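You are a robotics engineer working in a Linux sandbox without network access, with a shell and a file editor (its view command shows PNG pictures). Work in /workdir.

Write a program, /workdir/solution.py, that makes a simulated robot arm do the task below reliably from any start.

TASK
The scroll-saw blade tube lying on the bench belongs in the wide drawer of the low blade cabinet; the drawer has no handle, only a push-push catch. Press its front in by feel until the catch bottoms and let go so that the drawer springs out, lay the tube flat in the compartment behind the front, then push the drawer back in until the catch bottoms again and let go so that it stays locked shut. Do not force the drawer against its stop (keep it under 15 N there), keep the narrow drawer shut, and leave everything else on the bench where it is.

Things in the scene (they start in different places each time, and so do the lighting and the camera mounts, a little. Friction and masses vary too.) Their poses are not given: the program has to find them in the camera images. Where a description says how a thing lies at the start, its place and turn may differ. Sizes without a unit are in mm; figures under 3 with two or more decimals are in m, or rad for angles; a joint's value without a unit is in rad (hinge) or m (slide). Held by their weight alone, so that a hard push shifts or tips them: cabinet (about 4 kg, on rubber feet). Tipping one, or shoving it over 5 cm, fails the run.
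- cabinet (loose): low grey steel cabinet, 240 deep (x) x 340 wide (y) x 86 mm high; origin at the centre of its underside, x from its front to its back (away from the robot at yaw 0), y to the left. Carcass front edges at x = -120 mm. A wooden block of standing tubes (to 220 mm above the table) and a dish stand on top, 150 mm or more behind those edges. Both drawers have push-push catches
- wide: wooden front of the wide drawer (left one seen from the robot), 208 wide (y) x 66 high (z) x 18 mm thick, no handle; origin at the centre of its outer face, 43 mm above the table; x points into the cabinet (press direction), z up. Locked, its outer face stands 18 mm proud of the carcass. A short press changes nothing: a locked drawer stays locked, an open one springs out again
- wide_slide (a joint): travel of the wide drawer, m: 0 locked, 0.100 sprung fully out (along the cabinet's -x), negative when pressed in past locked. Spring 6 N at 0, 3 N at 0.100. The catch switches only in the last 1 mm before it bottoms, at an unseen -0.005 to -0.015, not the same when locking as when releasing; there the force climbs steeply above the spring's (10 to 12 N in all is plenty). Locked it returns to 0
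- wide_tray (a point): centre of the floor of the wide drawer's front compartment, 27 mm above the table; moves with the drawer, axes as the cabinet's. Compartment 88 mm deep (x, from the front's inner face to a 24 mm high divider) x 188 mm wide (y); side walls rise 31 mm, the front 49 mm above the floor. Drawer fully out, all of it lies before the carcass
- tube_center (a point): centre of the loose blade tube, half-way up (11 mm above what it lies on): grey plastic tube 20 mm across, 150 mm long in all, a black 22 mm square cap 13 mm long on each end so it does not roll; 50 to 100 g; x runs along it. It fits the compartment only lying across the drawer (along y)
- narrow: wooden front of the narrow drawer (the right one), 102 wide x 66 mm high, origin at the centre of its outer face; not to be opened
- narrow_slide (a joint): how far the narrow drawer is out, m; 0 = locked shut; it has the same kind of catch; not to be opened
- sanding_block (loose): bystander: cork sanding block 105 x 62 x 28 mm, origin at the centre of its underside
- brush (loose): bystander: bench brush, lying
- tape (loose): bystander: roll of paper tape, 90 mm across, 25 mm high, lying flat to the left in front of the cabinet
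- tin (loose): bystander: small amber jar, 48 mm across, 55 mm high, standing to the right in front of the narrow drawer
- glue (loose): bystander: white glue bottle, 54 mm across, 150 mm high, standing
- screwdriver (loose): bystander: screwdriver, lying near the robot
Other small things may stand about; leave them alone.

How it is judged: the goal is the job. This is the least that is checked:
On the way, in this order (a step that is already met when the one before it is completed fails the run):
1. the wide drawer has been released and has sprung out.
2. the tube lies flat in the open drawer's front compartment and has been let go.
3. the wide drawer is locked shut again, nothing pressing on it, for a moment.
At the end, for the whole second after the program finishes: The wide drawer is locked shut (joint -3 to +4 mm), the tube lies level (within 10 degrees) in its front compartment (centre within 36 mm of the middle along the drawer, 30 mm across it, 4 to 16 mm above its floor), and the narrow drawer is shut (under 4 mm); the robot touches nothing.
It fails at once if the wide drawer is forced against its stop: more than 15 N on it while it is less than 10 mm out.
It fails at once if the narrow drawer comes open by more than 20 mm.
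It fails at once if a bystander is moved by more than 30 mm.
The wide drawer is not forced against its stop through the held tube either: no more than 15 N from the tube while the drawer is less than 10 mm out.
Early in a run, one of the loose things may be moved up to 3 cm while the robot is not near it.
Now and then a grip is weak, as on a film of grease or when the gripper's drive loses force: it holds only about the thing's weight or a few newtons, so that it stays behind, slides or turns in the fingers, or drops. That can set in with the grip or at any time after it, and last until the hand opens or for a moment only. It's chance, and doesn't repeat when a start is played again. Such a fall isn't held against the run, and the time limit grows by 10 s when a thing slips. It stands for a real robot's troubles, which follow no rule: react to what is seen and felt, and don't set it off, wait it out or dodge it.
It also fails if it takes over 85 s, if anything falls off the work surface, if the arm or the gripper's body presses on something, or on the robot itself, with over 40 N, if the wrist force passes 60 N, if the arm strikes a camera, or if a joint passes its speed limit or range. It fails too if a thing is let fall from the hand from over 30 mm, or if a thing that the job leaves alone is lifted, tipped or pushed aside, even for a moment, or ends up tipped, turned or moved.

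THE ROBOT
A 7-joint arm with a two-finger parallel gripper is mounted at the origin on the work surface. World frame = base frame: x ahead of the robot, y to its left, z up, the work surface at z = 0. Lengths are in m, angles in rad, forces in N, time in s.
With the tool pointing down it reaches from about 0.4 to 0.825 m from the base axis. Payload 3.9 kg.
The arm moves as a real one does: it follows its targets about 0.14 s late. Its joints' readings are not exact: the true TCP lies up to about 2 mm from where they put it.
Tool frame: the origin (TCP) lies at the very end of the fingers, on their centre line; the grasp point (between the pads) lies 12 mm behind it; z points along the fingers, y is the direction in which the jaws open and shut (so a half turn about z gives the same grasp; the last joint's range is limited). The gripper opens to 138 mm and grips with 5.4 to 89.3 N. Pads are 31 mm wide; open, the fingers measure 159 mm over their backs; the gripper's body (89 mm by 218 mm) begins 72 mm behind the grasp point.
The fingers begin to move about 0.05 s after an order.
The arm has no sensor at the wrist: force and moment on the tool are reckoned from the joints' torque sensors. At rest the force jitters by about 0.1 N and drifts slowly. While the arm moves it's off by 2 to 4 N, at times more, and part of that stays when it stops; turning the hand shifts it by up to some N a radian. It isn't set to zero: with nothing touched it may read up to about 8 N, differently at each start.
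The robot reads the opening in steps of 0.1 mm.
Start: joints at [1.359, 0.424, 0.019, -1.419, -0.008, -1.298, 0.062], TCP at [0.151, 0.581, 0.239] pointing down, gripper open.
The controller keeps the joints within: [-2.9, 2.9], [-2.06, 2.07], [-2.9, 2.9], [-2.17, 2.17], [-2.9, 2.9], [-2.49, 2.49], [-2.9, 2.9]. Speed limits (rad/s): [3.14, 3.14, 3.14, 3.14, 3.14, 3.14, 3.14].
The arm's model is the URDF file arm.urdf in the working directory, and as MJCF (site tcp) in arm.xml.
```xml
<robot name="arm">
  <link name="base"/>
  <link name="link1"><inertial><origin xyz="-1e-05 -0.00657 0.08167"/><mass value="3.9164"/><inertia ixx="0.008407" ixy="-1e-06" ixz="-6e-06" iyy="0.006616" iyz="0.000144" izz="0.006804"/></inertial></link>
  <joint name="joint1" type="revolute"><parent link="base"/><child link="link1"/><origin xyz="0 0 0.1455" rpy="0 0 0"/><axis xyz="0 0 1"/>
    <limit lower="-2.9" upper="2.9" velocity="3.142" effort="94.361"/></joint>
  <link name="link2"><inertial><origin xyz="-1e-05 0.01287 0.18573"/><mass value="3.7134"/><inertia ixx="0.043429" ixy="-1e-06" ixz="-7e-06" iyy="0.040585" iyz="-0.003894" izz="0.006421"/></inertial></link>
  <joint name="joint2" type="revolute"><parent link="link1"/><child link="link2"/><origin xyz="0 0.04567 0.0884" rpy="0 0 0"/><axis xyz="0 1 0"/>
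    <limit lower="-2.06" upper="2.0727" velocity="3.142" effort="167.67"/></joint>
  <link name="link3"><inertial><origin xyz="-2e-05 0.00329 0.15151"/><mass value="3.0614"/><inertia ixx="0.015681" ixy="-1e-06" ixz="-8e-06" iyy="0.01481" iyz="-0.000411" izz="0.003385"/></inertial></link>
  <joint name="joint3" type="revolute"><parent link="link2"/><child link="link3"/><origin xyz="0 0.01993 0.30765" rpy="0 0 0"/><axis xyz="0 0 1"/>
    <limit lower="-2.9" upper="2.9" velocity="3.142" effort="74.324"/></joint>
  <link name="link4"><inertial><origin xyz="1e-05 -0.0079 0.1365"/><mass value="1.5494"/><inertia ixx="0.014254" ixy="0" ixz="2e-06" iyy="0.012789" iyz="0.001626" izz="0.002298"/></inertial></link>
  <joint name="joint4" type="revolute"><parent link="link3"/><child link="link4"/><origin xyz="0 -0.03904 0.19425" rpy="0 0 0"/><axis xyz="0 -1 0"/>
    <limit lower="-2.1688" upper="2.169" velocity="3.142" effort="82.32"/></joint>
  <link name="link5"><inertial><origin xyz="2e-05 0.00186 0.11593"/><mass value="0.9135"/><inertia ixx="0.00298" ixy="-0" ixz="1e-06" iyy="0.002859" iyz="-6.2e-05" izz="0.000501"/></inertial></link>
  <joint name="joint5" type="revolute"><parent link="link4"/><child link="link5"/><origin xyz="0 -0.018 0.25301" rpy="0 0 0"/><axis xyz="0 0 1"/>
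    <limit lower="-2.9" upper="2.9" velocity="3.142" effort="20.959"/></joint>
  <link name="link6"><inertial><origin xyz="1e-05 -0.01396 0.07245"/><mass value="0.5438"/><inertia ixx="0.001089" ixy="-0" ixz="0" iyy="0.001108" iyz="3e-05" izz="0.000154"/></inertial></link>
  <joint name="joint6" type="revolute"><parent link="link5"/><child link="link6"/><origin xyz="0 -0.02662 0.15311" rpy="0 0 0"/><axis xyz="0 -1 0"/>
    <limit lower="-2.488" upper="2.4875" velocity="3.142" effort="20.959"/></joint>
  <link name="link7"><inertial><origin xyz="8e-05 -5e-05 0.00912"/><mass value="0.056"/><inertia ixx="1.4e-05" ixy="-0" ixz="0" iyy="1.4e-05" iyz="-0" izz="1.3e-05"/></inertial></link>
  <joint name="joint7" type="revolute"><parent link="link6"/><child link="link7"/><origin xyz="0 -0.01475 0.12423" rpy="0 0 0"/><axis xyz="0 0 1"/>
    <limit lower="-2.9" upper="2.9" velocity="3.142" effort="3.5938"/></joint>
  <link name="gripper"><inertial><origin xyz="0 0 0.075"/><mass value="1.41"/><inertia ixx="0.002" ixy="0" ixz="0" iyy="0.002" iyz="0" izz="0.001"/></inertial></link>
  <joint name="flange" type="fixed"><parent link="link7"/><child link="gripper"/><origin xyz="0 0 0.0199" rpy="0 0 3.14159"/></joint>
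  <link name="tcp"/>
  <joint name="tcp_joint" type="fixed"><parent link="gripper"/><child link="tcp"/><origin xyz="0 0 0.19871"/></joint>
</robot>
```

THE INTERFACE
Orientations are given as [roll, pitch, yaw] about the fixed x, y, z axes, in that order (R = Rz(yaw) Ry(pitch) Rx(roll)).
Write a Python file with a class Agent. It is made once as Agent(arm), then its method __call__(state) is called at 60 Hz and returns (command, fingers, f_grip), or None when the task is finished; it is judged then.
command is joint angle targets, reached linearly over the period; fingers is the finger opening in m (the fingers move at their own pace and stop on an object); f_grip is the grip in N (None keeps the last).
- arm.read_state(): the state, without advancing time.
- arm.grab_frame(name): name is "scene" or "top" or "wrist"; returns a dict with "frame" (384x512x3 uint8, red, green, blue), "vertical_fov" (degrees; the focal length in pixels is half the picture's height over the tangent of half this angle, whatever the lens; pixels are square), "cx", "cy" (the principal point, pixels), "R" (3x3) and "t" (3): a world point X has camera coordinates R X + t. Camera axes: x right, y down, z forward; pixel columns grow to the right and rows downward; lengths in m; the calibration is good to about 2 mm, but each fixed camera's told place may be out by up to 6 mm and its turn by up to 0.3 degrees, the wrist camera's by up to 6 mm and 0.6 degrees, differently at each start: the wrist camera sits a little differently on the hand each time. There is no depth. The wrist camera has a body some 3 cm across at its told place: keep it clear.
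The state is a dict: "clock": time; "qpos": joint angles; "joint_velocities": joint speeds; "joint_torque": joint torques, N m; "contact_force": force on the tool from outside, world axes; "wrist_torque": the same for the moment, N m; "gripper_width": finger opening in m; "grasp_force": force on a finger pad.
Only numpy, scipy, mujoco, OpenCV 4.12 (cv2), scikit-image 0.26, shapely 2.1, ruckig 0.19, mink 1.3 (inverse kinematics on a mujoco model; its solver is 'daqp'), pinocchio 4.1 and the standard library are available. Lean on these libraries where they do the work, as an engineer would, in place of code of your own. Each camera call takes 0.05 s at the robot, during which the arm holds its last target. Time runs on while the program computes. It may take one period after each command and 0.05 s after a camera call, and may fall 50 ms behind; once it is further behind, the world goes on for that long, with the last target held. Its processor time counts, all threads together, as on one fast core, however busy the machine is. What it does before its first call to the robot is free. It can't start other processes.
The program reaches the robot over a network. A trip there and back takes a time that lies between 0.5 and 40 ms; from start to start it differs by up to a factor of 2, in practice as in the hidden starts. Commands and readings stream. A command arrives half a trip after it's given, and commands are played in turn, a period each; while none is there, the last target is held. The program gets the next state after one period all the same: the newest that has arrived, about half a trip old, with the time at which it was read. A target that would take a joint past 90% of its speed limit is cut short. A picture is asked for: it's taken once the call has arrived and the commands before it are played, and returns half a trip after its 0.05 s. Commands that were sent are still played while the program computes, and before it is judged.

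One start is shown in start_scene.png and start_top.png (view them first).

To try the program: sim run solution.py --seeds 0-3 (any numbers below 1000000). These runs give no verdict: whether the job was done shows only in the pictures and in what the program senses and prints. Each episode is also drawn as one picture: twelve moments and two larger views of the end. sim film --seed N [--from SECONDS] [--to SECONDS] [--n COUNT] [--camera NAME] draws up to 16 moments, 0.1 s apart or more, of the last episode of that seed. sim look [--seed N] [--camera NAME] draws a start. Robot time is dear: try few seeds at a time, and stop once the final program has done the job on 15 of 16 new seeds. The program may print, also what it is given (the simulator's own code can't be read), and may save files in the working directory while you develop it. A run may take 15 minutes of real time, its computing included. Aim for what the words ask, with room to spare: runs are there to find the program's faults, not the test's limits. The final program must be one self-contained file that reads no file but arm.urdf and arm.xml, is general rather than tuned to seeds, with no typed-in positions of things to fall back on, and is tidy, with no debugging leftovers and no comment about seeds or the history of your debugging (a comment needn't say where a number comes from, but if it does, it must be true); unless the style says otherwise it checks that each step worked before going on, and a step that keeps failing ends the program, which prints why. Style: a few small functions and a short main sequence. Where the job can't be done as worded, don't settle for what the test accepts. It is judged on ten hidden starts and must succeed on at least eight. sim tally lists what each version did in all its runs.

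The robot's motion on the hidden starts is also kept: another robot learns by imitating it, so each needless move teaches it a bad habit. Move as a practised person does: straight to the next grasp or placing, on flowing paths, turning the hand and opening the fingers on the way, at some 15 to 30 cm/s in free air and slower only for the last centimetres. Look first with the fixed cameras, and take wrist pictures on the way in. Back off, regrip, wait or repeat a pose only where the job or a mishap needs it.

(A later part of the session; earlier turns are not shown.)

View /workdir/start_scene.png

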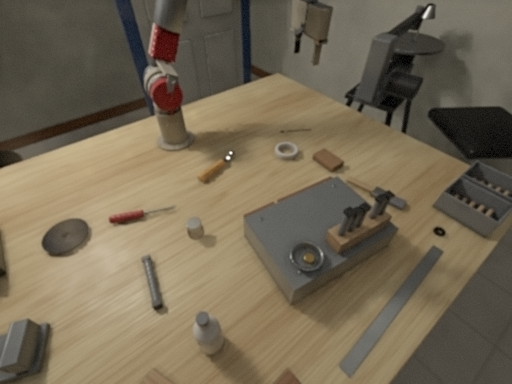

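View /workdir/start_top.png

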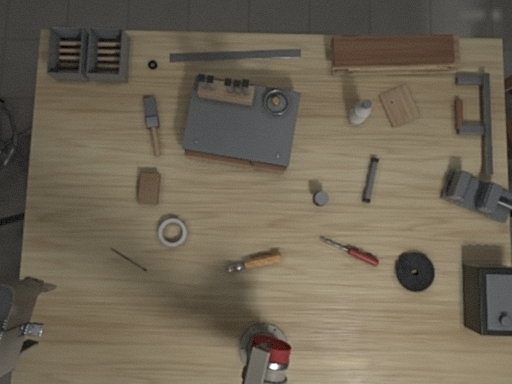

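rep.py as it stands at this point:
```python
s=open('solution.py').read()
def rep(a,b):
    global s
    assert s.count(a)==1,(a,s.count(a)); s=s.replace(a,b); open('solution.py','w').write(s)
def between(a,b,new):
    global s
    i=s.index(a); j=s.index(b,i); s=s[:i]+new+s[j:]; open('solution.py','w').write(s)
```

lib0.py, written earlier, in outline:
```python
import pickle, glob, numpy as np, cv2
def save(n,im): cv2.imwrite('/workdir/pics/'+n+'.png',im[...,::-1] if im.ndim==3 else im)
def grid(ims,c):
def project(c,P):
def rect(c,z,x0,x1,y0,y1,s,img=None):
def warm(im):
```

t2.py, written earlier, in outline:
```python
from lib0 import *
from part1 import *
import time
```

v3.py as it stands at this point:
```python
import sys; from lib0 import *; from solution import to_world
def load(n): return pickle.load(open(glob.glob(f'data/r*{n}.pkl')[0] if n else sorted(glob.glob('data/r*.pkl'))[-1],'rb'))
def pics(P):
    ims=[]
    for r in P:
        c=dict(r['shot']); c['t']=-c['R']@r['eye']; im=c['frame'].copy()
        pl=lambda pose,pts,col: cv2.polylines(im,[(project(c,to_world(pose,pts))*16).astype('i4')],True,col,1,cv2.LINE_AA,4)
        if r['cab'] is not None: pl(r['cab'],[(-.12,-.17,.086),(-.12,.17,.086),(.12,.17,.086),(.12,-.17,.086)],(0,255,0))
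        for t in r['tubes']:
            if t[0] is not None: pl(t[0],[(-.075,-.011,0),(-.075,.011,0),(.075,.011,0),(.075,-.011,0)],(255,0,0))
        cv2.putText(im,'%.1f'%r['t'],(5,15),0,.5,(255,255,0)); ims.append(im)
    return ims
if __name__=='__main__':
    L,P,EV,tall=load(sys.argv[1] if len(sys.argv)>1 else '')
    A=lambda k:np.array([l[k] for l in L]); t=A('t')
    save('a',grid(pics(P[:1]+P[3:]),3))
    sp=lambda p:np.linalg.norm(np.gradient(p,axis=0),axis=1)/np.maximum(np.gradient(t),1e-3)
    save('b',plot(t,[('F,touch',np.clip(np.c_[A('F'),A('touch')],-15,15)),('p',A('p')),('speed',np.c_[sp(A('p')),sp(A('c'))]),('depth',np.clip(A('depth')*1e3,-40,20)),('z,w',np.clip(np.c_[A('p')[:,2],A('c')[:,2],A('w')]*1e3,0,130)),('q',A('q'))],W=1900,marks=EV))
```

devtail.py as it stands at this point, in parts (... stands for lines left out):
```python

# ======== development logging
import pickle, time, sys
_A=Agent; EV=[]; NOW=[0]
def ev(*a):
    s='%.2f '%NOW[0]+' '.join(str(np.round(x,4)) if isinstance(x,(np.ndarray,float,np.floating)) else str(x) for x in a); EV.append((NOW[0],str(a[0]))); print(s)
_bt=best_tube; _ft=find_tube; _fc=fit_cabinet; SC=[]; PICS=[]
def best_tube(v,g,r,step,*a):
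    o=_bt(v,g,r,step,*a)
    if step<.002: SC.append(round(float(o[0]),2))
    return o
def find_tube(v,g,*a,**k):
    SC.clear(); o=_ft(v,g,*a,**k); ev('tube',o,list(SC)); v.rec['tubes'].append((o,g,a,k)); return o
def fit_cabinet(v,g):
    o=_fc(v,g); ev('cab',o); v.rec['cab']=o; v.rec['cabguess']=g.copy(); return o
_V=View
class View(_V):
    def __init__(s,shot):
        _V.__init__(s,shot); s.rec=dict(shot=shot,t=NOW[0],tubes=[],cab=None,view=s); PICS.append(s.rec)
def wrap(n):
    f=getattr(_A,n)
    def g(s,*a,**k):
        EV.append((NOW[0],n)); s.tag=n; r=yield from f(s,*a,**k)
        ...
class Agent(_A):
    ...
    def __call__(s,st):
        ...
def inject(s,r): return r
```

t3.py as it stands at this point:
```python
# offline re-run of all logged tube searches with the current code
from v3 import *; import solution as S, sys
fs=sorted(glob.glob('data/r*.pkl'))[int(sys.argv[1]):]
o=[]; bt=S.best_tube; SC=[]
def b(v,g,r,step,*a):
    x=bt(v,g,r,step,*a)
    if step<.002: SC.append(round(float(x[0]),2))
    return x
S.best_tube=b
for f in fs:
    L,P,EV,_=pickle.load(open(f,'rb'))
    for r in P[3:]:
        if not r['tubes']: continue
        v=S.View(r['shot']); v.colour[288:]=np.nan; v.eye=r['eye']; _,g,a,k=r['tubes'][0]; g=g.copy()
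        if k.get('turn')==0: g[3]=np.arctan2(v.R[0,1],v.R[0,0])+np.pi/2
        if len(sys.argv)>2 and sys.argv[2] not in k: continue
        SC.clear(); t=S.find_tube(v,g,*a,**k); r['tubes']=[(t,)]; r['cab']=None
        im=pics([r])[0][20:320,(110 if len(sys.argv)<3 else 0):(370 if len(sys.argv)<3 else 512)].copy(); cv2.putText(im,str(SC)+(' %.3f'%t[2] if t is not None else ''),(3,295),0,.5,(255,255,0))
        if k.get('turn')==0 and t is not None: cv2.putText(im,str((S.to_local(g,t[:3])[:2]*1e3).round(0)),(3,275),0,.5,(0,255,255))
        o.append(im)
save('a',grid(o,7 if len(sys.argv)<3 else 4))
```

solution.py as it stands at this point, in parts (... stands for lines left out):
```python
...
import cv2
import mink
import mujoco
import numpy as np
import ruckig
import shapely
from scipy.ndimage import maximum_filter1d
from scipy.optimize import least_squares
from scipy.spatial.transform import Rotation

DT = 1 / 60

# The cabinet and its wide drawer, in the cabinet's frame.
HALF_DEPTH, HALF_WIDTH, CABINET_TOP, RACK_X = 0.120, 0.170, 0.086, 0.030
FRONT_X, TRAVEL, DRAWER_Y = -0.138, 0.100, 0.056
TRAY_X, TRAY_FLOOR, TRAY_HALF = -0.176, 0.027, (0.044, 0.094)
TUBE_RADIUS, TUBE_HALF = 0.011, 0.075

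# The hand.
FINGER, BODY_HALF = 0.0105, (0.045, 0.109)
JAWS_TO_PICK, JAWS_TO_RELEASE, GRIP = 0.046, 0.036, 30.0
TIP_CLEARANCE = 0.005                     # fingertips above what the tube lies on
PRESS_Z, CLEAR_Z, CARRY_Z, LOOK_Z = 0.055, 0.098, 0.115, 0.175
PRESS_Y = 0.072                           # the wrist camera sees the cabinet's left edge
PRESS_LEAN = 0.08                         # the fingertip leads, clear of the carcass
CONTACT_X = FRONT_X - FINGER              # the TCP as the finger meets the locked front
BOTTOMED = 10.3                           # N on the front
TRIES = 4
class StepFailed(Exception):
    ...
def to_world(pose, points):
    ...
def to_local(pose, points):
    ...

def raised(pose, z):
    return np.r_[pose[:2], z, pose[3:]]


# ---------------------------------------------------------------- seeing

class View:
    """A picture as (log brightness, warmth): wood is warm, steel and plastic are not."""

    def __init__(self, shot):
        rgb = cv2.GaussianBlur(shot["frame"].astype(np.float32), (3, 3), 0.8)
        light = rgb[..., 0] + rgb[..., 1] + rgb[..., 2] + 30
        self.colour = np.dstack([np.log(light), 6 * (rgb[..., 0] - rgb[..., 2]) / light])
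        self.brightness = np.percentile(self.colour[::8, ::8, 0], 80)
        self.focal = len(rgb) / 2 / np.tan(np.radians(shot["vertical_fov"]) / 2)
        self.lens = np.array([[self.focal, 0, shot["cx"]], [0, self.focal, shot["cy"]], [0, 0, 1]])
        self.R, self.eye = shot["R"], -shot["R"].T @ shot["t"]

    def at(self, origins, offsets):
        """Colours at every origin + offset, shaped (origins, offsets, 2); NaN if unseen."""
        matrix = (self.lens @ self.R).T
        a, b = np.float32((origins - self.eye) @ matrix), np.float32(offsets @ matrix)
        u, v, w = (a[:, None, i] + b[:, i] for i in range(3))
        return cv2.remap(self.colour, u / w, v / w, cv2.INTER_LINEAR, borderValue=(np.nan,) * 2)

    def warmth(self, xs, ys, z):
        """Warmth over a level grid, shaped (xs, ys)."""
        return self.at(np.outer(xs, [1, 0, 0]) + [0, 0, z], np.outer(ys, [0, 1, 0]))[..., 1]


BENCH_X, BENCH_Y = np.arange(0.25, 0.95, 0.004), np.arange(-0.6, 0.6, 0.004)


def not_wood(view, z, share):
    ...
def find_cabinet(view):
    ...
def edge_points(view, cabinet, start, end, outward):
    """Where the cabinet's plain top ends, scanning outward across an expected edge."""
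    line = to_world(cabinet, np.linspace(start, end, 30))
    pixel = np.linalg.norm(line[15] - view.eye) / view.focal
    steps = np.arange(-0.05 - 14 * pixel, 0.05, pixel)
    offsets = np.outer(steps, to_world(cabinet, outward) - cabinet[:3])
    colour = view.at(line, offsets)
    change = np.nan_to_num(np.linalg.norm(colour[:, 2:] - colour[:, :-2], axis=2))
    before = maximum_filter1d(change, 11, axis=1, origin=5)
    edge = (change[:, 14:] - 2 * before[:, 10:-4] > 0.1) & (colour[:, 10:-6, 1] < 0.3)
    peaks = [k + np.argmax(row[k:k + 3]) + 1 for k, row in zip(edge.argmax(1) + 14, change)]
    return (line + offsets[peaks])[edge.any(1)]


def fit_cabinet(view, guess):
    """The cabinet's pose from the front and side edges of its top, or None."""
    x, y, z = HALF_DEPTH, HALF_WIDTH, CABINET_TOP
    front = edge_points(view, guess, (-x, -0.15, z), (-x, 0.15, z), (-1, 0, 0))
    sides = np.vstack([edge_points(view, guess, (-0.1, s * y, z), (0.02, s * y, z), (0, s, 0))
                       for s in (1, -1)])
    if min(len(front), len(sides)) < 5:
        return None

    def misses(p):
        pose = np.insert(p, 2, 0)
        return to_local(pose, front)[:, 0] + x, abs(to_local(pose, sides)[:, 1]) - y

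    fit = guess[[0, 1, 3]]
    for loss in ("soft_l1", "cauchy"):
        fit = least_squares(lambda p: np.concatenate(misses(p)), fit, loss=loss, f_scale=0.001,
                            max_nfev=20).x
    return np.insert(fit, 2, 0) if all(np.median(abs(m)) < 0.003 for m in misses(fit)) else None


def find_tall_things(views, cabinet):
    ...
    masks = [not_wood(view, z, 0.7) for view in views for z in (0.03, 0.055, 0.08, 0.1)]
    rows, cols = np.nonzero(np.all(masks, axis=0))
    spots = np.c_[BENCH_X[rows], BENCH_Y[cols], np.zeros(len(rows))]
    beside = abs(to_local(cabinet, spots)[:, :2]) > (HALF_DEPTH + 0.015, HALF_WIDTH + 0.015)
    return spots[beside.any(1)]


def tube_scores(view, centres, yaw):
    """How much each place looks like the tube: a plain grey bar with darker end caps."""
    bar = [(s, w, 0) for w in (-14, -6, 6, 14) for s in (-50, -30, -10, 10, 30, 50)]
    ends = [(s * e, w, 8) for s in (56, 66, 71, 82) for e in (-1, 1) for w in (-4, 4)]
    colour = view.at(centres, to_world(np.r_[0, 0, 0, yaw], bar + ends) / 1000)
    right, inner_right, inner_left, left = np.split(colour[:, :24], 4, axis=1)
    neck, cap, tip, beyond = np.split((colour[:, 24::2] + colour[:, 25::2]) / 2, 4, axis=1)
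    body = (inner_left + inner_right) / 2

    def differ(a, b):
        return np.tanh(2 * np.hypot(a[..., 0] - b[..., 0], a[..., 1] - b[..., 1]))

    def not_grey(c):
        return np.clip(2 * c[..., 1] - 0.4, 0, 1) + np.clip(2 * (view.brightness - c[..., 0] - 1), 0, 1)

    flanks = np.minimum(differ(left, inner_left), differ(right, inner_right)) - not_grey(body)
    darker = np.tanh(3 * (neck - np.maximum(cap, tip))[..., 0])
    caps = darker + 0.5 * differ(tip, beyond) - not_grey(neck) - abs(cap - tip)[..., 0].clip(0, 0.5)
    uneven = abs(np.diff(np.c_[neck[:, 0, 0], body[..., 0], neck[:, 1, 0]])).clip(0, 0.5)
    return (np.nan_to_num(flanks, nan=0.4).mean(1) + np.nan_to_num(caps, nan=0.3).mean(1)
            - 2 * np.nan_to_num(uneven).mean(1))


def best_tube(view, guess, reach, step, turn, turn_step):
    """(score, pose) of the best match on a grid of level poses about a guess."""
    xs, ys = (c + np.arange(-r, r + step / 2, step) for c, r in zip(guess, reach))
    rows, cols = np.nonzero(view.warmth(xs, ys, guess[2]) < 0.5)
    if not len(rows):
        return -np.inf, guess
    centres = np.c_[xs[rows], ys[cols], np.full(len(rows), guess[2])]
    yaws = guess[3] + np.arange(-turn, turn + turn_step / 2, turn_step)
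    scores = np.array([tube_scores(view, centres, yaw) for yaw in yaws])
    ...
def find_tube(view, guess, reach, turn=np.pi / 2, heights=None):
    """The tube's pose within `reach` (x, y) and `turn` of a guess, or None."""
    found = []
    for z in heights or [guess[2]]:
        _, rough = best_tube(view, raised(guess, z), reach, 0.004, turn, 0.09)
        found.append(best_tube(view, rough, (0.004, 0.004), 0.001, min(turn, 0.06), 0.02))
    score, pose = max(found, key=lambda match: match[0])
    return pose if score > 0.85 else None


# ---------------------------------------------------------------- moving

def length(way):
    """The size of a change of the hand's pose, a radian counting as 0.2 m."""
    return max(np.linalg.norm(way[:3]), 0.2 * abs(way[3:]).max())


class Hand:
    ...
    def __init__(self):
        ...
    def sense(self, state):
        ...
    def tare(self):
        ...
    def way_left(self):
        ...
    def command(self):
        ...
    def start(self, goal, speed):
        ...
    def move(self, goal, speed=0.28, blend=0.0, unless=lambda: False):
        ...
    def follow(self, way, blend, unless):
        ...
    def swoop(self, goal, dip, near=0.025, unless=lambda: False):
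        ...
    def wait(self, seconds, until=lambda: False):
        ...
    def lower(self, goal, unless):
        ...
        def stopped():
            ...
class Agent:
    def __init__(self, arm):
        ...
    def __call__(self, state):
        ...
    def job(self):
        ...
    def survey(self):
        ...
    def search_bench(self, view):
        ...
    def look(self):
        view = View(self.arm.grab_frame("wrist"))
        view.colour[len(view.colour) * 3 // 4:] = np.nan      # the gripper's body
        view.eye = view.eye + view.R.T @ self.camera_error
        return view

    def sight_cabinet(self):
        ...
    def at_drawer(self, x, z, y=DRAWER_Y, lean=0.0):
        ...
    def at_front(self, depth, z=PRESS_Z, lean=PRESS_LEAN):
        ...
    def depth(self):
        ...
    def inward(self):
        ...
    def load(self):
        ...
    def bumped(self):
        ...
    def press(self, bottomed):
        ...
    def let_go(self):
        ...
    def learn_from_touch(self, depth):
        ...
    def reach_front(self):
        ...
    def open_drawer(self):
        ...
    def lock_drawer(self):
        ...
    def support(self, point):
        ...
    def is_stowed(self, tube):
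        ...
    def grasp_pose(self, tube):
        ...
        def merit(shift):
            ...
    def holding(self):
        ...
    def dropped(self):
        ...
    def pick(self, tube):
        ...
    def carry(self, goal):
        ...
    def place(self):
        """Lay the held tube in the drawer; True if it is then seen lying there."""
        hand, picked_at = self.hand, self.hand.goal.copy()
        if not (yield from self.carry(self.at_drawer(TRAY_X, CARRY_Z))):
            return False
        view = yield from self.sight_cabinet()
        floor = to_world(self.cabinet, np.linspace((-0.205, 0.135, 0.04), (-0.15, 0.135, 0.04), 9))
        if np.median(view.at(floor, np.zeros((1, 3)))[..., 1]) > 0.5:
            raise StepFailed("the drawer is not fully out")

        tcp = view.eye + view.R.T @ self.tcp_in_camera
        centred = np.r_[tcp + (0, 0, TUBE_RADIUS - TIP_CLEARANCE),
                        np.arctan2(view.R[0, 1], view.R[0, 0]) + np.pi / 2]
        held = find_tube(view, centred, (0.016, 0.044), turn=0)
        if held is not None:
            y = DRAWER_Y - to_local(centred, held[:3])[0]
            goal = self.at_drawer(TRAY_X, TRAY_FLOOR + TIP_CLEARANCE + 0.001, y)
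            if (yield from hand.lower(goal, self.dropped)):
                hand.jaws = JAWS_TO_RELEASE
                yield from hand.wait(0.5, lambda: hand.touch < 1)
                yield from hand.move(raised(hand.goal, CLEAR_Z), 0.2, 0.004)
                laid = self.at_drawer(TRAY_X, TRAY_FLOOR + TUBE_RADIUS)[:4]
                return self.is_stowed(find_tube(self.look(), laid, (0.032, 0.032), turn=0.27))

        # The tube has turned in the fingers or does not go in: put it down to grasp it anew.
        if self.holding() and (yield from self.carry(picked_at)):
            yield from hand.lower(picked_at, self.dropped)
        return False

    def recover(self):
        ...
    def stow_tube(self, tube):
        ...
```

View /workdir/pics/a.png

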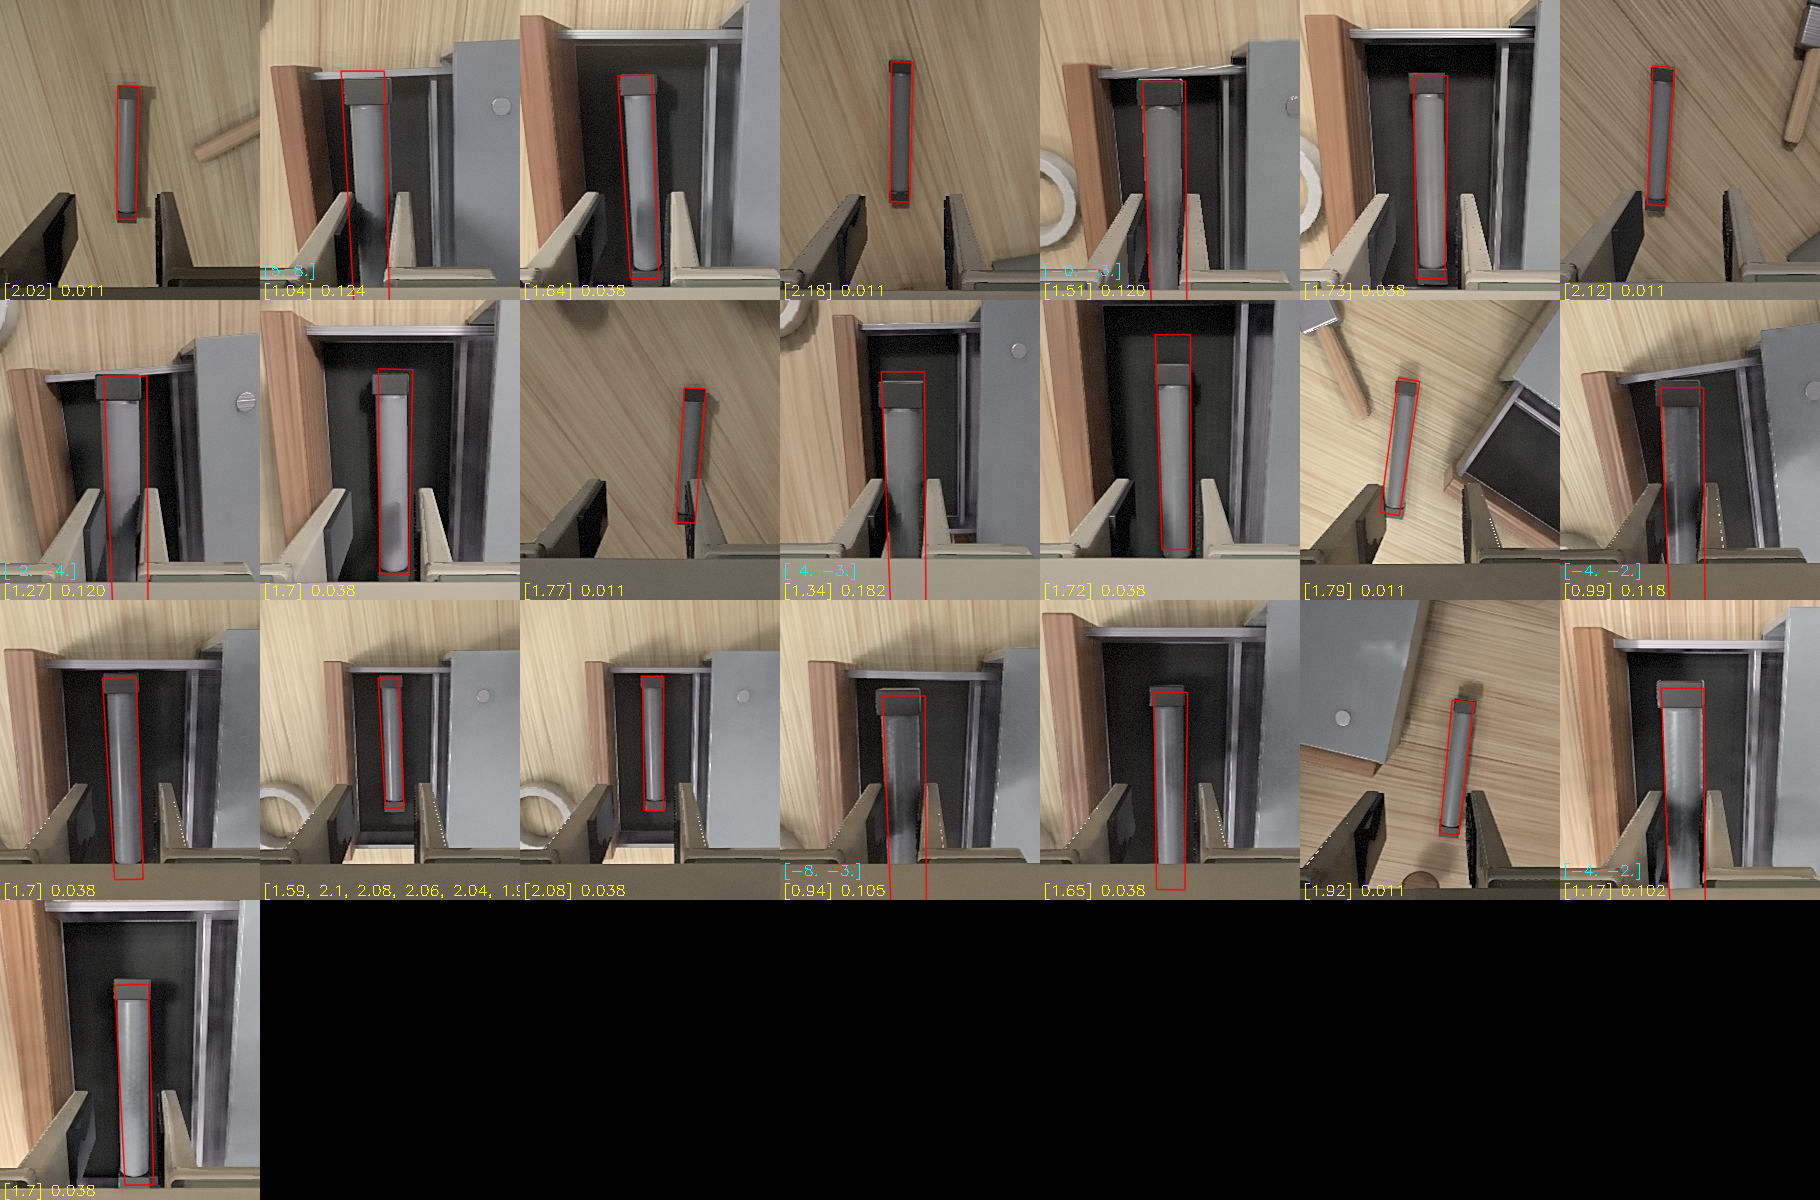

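```bash
cd /workdir; python - <<'E'
from rep import *
between("def tube_scores","def best_tube",'''def tube_scores(view, centres, yaw):
    """How much each place looks like the tube: a plain grey bar with darker end caps."""
    bar = [(s, w, 0) for w in (-14, -6, 6, 14) for s in (-50, -30, -10, 10, 30, 50)]
    ends = [(s * end, w, 9) for s, w in ((57, 0), (65, 0), (72, 0), (80, 0), (68, -16), (68, 16))
            for end in (-1, 1)]
    colour = view.at(centres, to_world(np.r_[0, 0, 0, yaw], bar + ends) / 1000, view.soft)
    right, inner_right, inner_left, left = np.split(colour[:, :24], 4, axis=1)
    neck, cap, tip, beyond, cap_right, cap_left = np.split(colour[:, 24:], 6, axis=1)
    body = (inner_left + inner_right) / 2

    def differ(a, b):
        return np.tanh(2 * np.hypot(a[..., 0] - b[..., 0], a[..., 1] - b[..., 1]))

    def not_grey(c):
        too_warm, too_dark = c[..., 1] - 0.2, view.brightness - c[..., 0] - 1
        return (2 * too_warm).clip(0, 1) + (2 * too_dark).clip(0, 1)

    flanks = np.minimum(differ(left, inner_left), differ(right, inner_right)) - not_grey(body)
    caps = (np.tanh(3 * (neck - np.maximum(cap, tip))[..., 0]) - not_grey(neck)
            - (2 * (body[:, (1, 4)] - neck)[..., 0]).clip(0, 1)
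            + (differ(tip, beyond) + differ(cap, cap_left) + differ(cap, cap_right)) / 4)
    uneven = abs(np.diff(body[..., 0])).clip(0, 0.5)
    return (np.nan_to_num(flanks, nan=0.4).mean(1) + np.nan_to_num(caps, nan=0.3).mean(1)
            - np.nan_to_num(uneven).mean(1))


''')
between("class View","    def warmth",'''class View:
    """A picture as (log brightness, warmth): wood is warm, steel and plastic are not."""

    def __init__(self, shot, rows=None):
        rgb = shot["frame"].astype(np.float32)
        self.focal = len(rgb) / 2 / np.tan(np.radians(shot["vertical_fov"]) / 2)
        self.lens = np.array([[self.focal, 0, shot["cx"]], [0, self.focal, shot["cy"]], [0, 0, 1]])
        self.R, self.eye = shot["R"], -shot["R"].T @ shot["t"]
        light = rgb[:rows].sum(2) + 30
        colour = np.dstack([np.log(light), 6 * (rgb[:rows, :, 0] - rgb[:rows, :, 2]) / light])
        self.sharp = cv2.GaussianBlur(colour, (3, 3), 0.8)
        self.soft = cv2.GaussianBlur(colour, (0, 0), 0.0024 * self.focal / self.eye[2])
        self.brightness = np.percentile(colour[::8, ::8, 0], 80)

    def at(self, origins, offsets, image):
        """Colours at every origin + offset, shaped (origins, offsets, 2); NaN if unseen."""
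        matrix = (self.lens @ self.R).T
        a, b = np.float32((origins - self.eye) @ matrix), np.float32(offsets @ matrix)
        u, v, w = (a[:, None, i] + b[:, i] for i in range(3))
        return cv2.remap(image, u / w, v / w, cv2.INTER_LINEAR, borderValue=(np.nan,) * 2)

''')
rep('''        return self.at(np.outer(xs, [1, 0, 0]) + [0, 0, z], np.outer(ys, [0, 1, 0]))[..., 1]''','''        along_x, along_y = np.outer(xs, [1, 0, 0]) + [0, 0, z], np.outer(ys, [0, 1, 0])
        return self.at(along_x, along_y, self.soft)[..., 1]''')
rep("view.at(line, offsets)","view.at(line, offsets, view.sharp)")
rep("view.at(floor, np.zeros((1, 3)))","view.at(floor, np.zeros((1, 3)), view.soft)")
rep('''View(self.arm.grab_frame("wrist"))
        view.colour[len(view.colour) * 3 // 4:] = np.nan      # the gripper's body''','''View(self.arm.grab_frame("wrist"), rows=284)   # the gripper's body fills the rest''')
E
sed -i "s/v=S.View(r\['shot'\]); v.colour\[288:\]=np.nan;/v=S.View(r['shot'],284);/" t3.py
sed -i "s/def __init__(s,shot):/def __init__(s,shot,rows=None):/; s/_V.__init__(s,shot)/_V.__init__(s,shot,rows)/" devtail.py
cat > t4.py <<'E'
from lib0 import *; import solution as S, time
from t2 import draw
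bt=S.best_tube; SC=[]
def b(*a):
    x=bt(*a); SC.append(round(float(x[0]),2)); return x
S.best_tube=b
shots=[(d['top'],d['scene']) for d in D]
for s in range(3,83):
    c=dict(D[8]['top']); c['frame']=cv2.imread(f'pics/look_{s}.png')[...,::-1].copy(); shots.append((c,None))
ims=[];res=[]
for c,sc in shots:
    v=S.View(c); cab=S.find_cabinet(v); t0=time.process_time(); tube=S.find_tube(v,np.r_[.52,0,.011,0],(.24,.6)); dt=time.process_time()-t0; s1=SC[-1]
    c2=dict(c); f=c['frame'].copy()
    if tube is not None:
        m=np.zeros(f.shape[:2],'u1'); cv2.fillPoly(m,[project(c,S.to_world(tube,[(-.09,-.025,0),(-.09,.025,0),(.09,.025,0),(.09,-.025,0)])).astype('i4')],1); c2['frame']=cv2.inpaint(f,m,3,cv2.INPAINT_TELEA)
    S.find_tube(S.View(c2),np.r_[.52,0,.011,0],(.24,.6)); res.append((s1,SC[-1],dt,cab is not None))
    im=draw(c,cab,tube,S.find_tall_things([v,S.View(sc)],cab) if sc else ())[60:280,90:470].copy(); cv2.putText(im,str((s1,SC[-1])),(3,14),0,.5,(255,255,0)); ims.append(im)
res=np.array(res); print(res.min(0),res.max(0),res.mean(0),np.sort(res[:,0]-res[:,1])[:5])
save('b',grid(ims[:16]+[ims[i] for i in np.argsort(res[:,0]-res[:,1])[:9]],5))
E
python t3.py 0; OMP_NUM_THREADS=1 python t4.py
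```

View /workdir/pics/a.png

View /workdir/pics/b.png

```text
[1.1        0.66       0.10602496 0.        ] [2.08       1.37       0.89670341 1.        ] [1.78520833 0.93020833 0.29511808 0.84375   ] [0.02 0.23 0.29 0.29 0.42]
```

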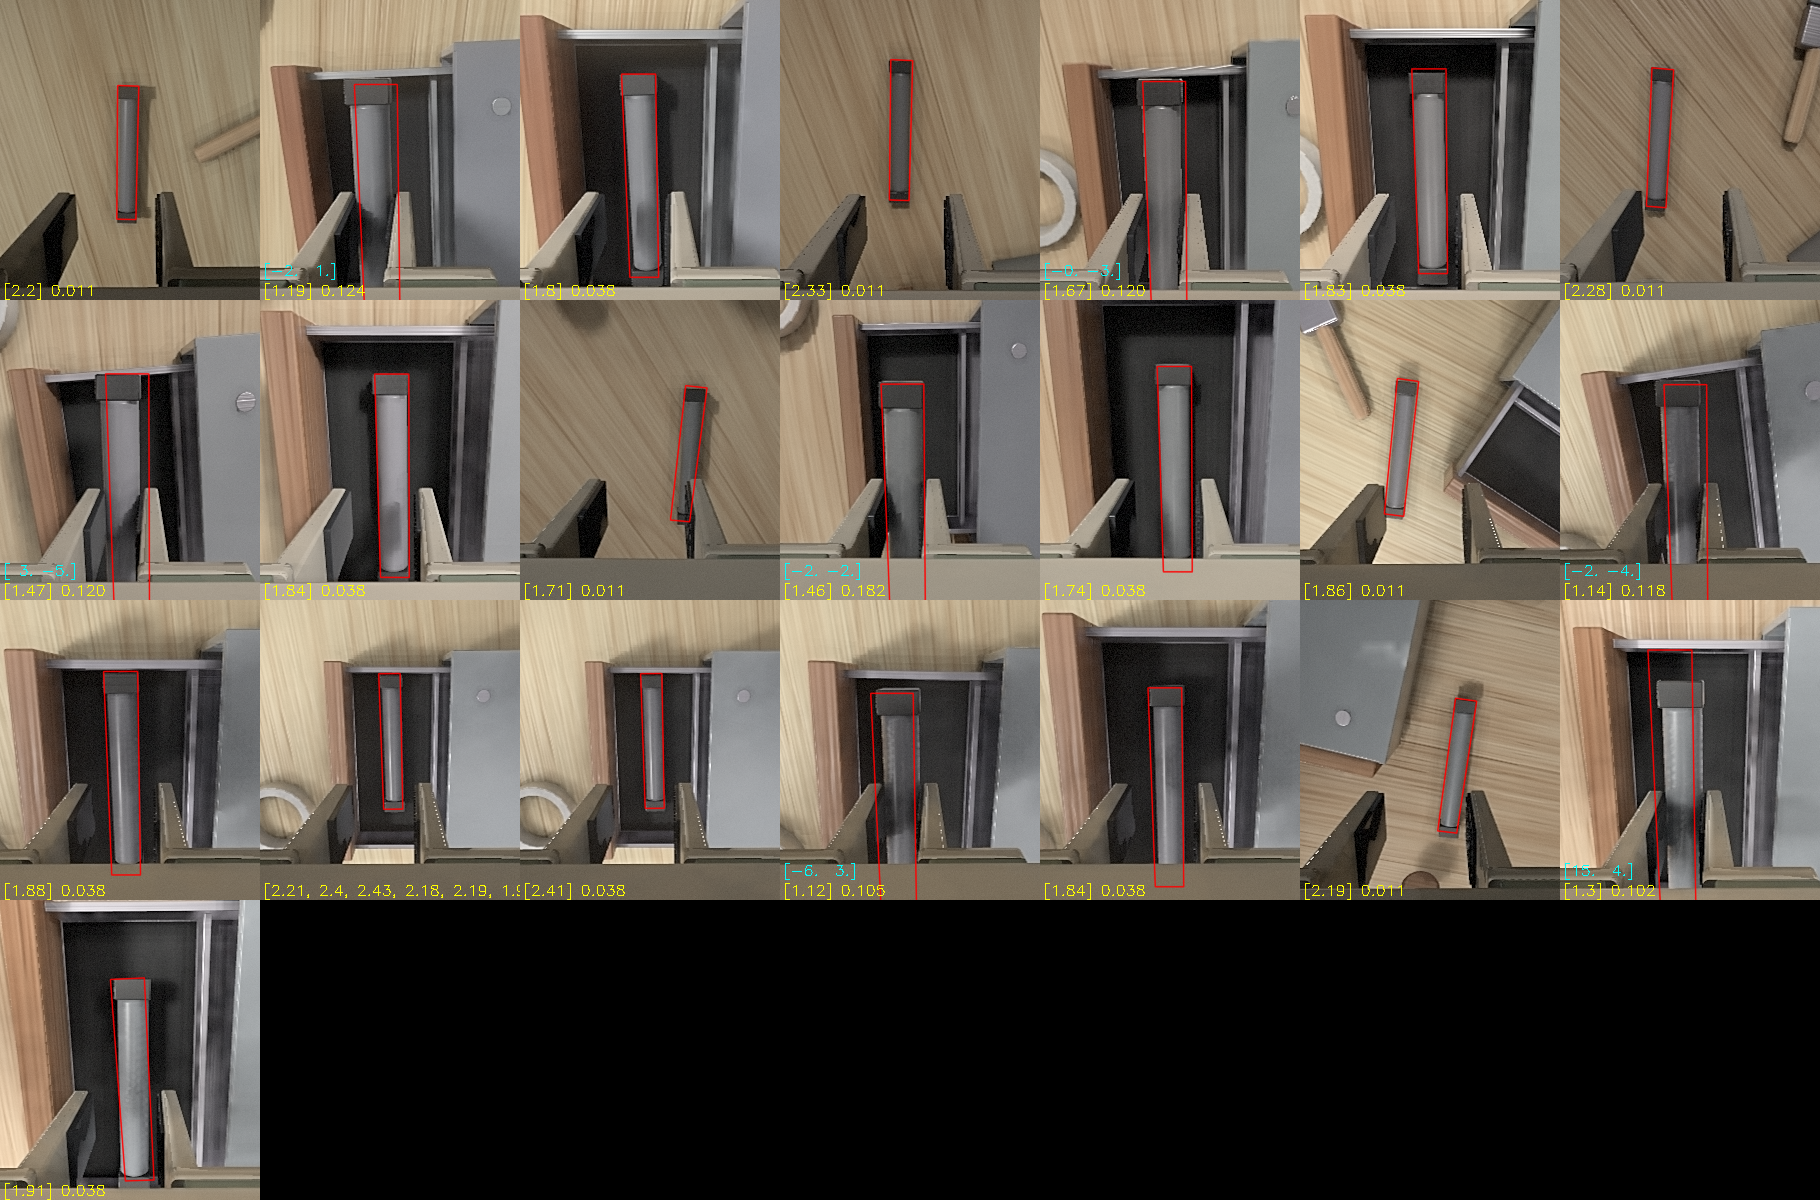

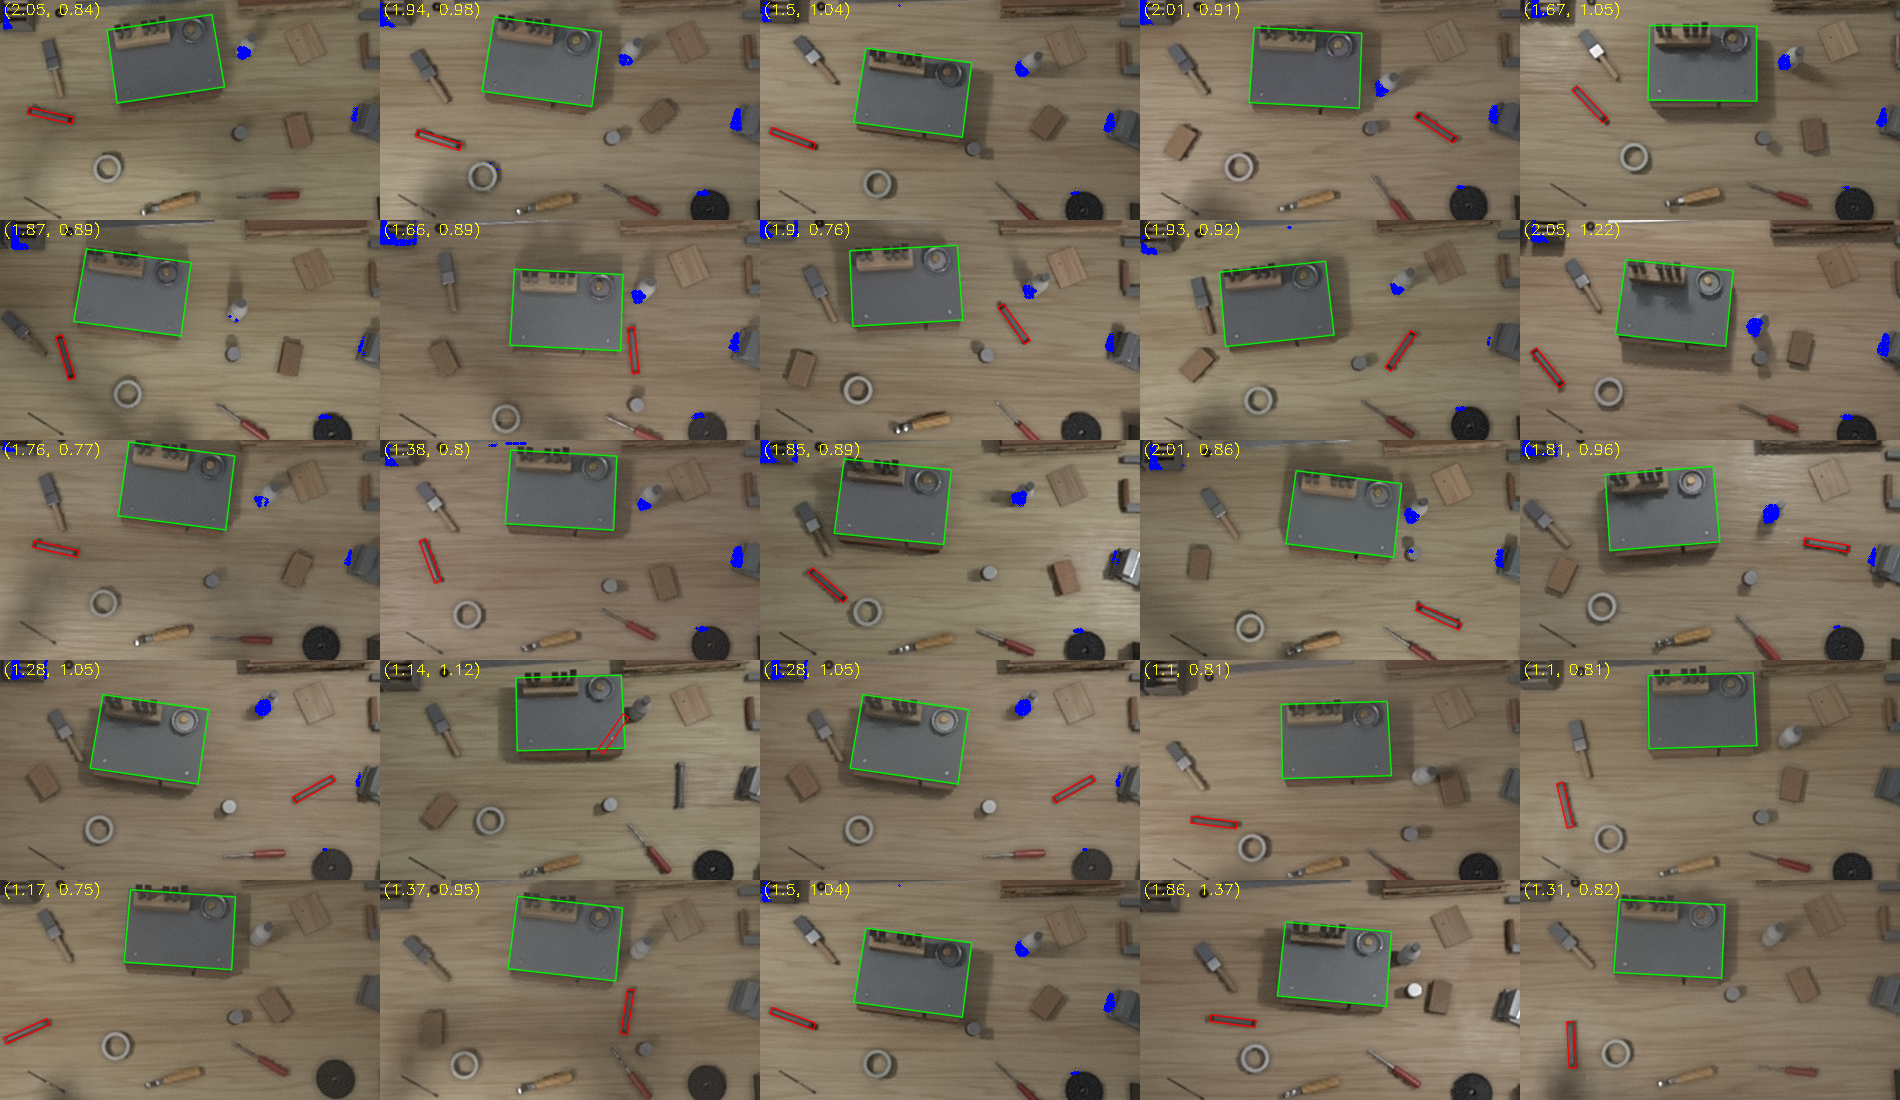

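```bash
cd /workdir; python - <<'E'
from rep import *
rep("return (np.nan_to_num(flanks, nan=0.4).mean(1) +","return (2 * np.nan_to_num(flanks, nan=0.4).mean(1) +")
rep("score > 0.85","score > 1.4")
rep("np.median(abs(m)) < 0.003","np.median(abs(m)) < 0.005")
rep("min(turn, 0.06)","0.06")
rep('''# ---------------------------------------------------------------- moving''','''def held_offset(view, tcp):
    """How far the held tube's middle is from the TCP toward the wrist camera, or None."""
    pose = np.r_[tcp, np.arctan2(view.R[0, 1], view.R[0, 0]) + np.pi / 2]
    top = 2 * TUBE_RADIUS - TIP_CLEARANCE
    along = np.arange(0.022, 0.105, 0.001)
    across = to_world(pose, [(0, -0.002, 0), (0, 0, 0), (0, 0.002, 0)]) - tcp
    line = to_world(pose, [(s, 0, top) for s in along])
    light = view.at(line, across, view.sharp)[..., 0].mean(1)
    darkening = np.nan_to_num(light[:-4] - light[4:])
    if darkening.max() < 0.16:
        return None
    first = np.argmax(darkening >= 0.16)
    return along[first + np.argmax(darkening[first:first + 4]) + 2] - (TUBE_HALF - CAP)


# ---------------------------------------------------------------- moving''')
rep("TUBE_RADIUS, TUBE_HALF = 0.011, 0.075","TUBE_RADIUS, TUBE_HALF, CAP = 0.011, 0.075, 0.013")
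between("        tcp = view.eye + view.R.T","            if (yield from hand.lower(goal",'''        offset = held_offset(view, view.eye + view.R.T @ self.tcp_in_camera)
        if offset is not None:
            goal = self.at_drawer(TRAY_X, TRAY_FLOOR + TIP_CLEARANCE + 0.001, DRAWER_Y - offset)
''')
E
cat >> devtail.py <<'E'
_ho=held_offset
def held_offset(v,tcp):
    o=_ho(v,tcp); ev('held',o); v.rec['held']=(o,tcp); return o
E
cat > t5.py <<'E'
from v3 import *; import solution as S
rows=[]
for f in sorted(glob.glob('data/r*.pkl')):
    L,P,EV,_=pickle.load(open(f,'rb'))
    for r in P[3:]:
        if 'held' in r: tcp=r['held'][1]
        elif r['tubes'] and r['tubes'][0][3].get('turn')==0: tcp=r['tubes'][0][1][:3]-(0,0,.006)
        else: continue
        v=S.View(r['shot'],284); v.eye=r['eye']
        pose=np.r_[tcp,np.arctan2(v.R[0,1],v.R[0,0])+np.pi/2]; al=np.arange(.022,.105,.001)
        l=v.at(S.to_world(pose,[(s,0,.017) for s in al]),np.zeros((1,3)),v.sharp)[:,0,0]; d=l[:-4]-l[4:]
        o=S.held_offset(v,tcp); print(f[-9:-4],o and round(o,4), 'before %.2f'%d[:max(1,int(round(((o or 0)+.062-.022)*1e3))-7)].max(),'at %.2f'%d[max(0,int(round(((o or 0)+.062-.022)*1e3))-3):][:3].max())
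E
python t5.py; python t3.py 0; OMP_NUM_THREADS=1 python t4.py
```

View /workdir/pics/b.png

```text
96453 0.0 before 0.01 at 0.45
03582 0.0 before 0.02 at 0.68
92617 0.002 before 0.01 at 0.74
95541 -0.001 before 0.01 at 0.61
47593 -0.001 before 0.02 at 0.56
47593 -0.005 before 0.01 at 0.44
13442 -0.001 before -0.00 at 0.68
[1.41       0.69       0.09908656 0.        ] [2.63      1.49      0.8201725 1.       ] [2.26729167 1.01354167 0.29562113 0.94791667] [0.42 0.53 0.56 0.58 0.68]
```

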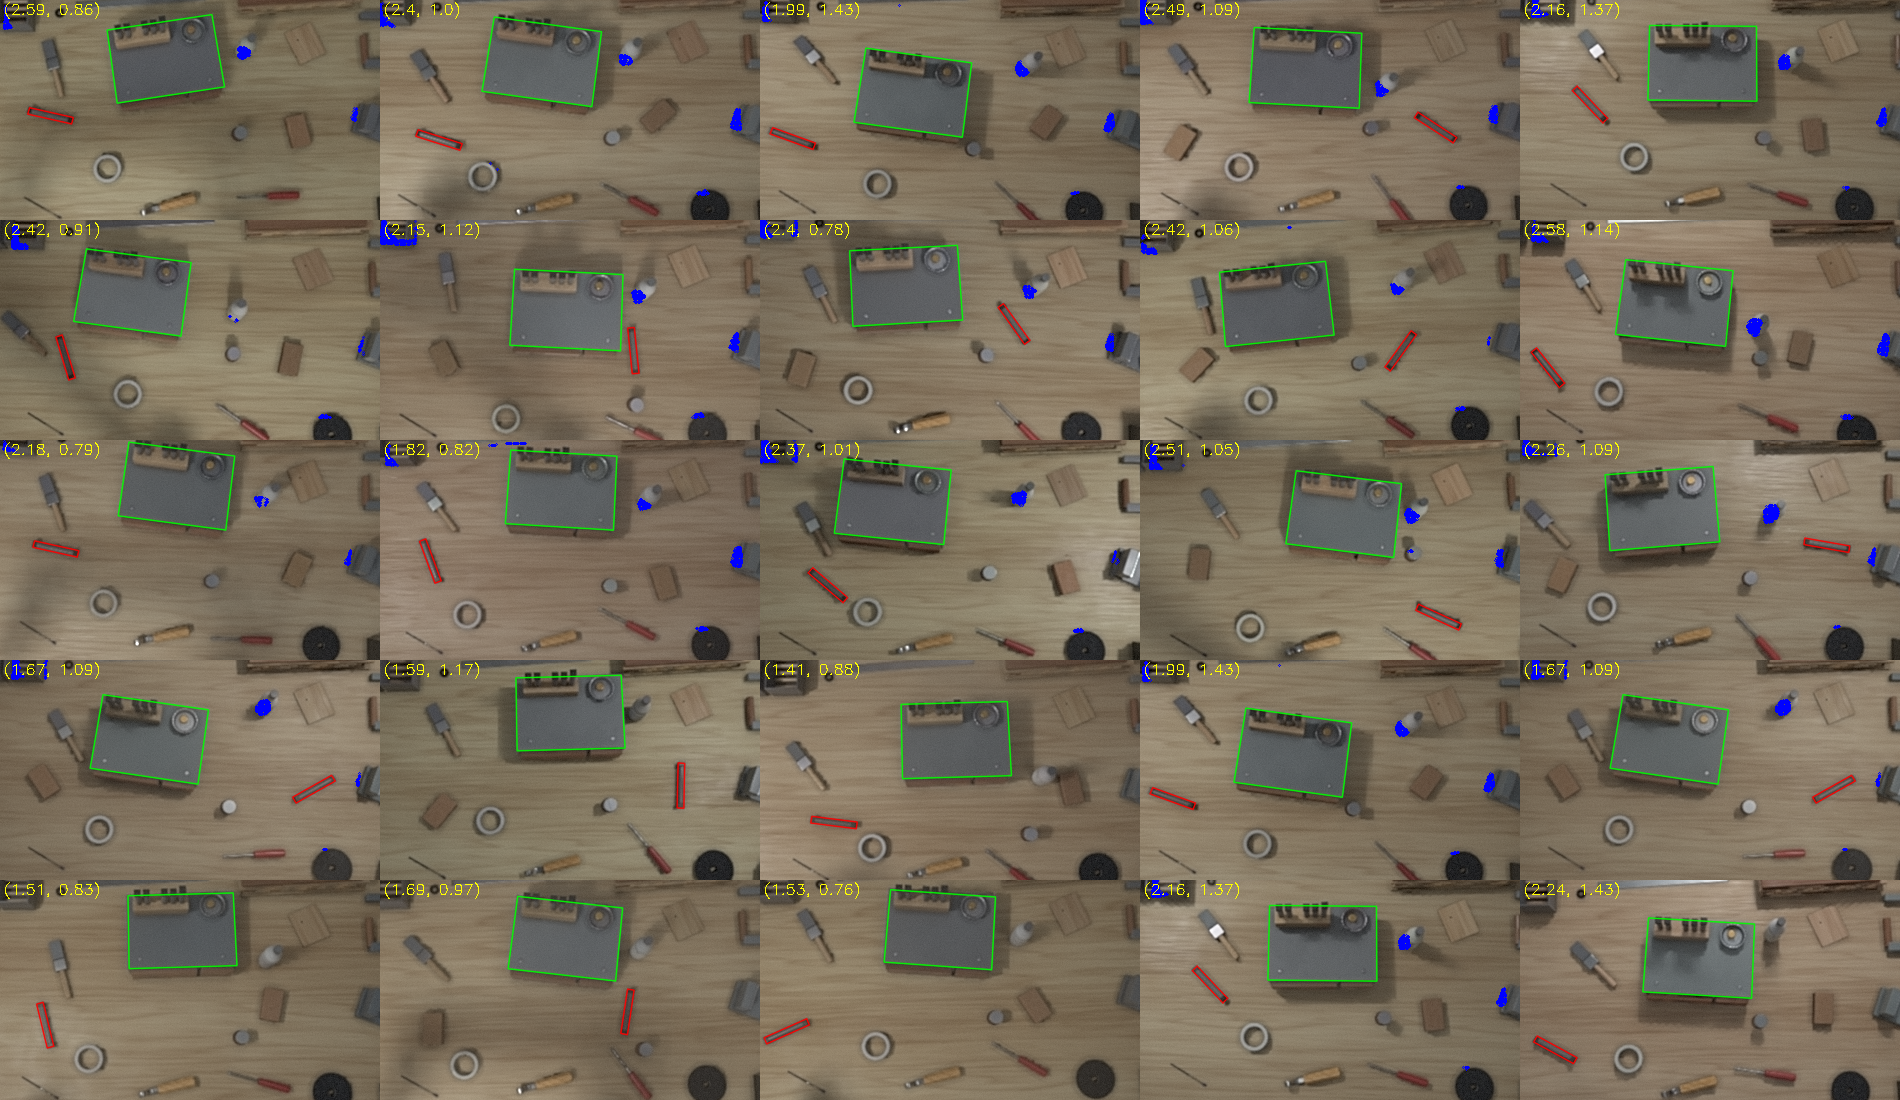

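```bash
cd /workdir; cat > t6.py <<'E'
from lib0 import *; import solution as S
from t2 import draw
ep=S.edge_points; PT=[]
def e(*a):
    o=ep(*a); PT.append(o); global G; G=a[1]; return o
S.edge_points=e
ims=[]; W=[]; N=[]
shots=[d['top'] for d in D]
for s in range(3,83):
    c=dict(D[8]['top']); c['frame']=cv2.imread(f'pics/look_{s}.png')[...,::-1].copy(); shots.append(c)
for c in shots:
    v=S.View(c); PT.clear(); cab=S.find_cabinet(v); N.append([len(p) for p in PT])
    t=S.find_tube(v,np.r_[.52,0,.011,0],(.24,.6)); w=v.warmth(S.BENCH_X,S.BENCH_Y,0)
    W.append((v.warmth([t[0]],[t[1]],.011)[0,0],np.nanmedian(w),np.nanpercentile(w,25)))
    if cab is None: ims.append(cv2.resize(draw(c,G,None,np.vstack(PT))[50:220,150:350],None,fx=2,fy=2)); print(N[-1])
print(np.min(W,0),np.max(W,0),np.min(N,0)); 
if ims: save('a',grid(ims,3))
E
python t6.py
```

View /workdir/pics/a.png

```text
[29, 28, 28]
[29, 26, 27]
[29, 26, 28]
[28, 27, 29]
[29, 28, 26]
[-0.0085115   0.48077708  0.42579162] [0.17172718 0.6213354  0.57672465] [28 17 23]
```

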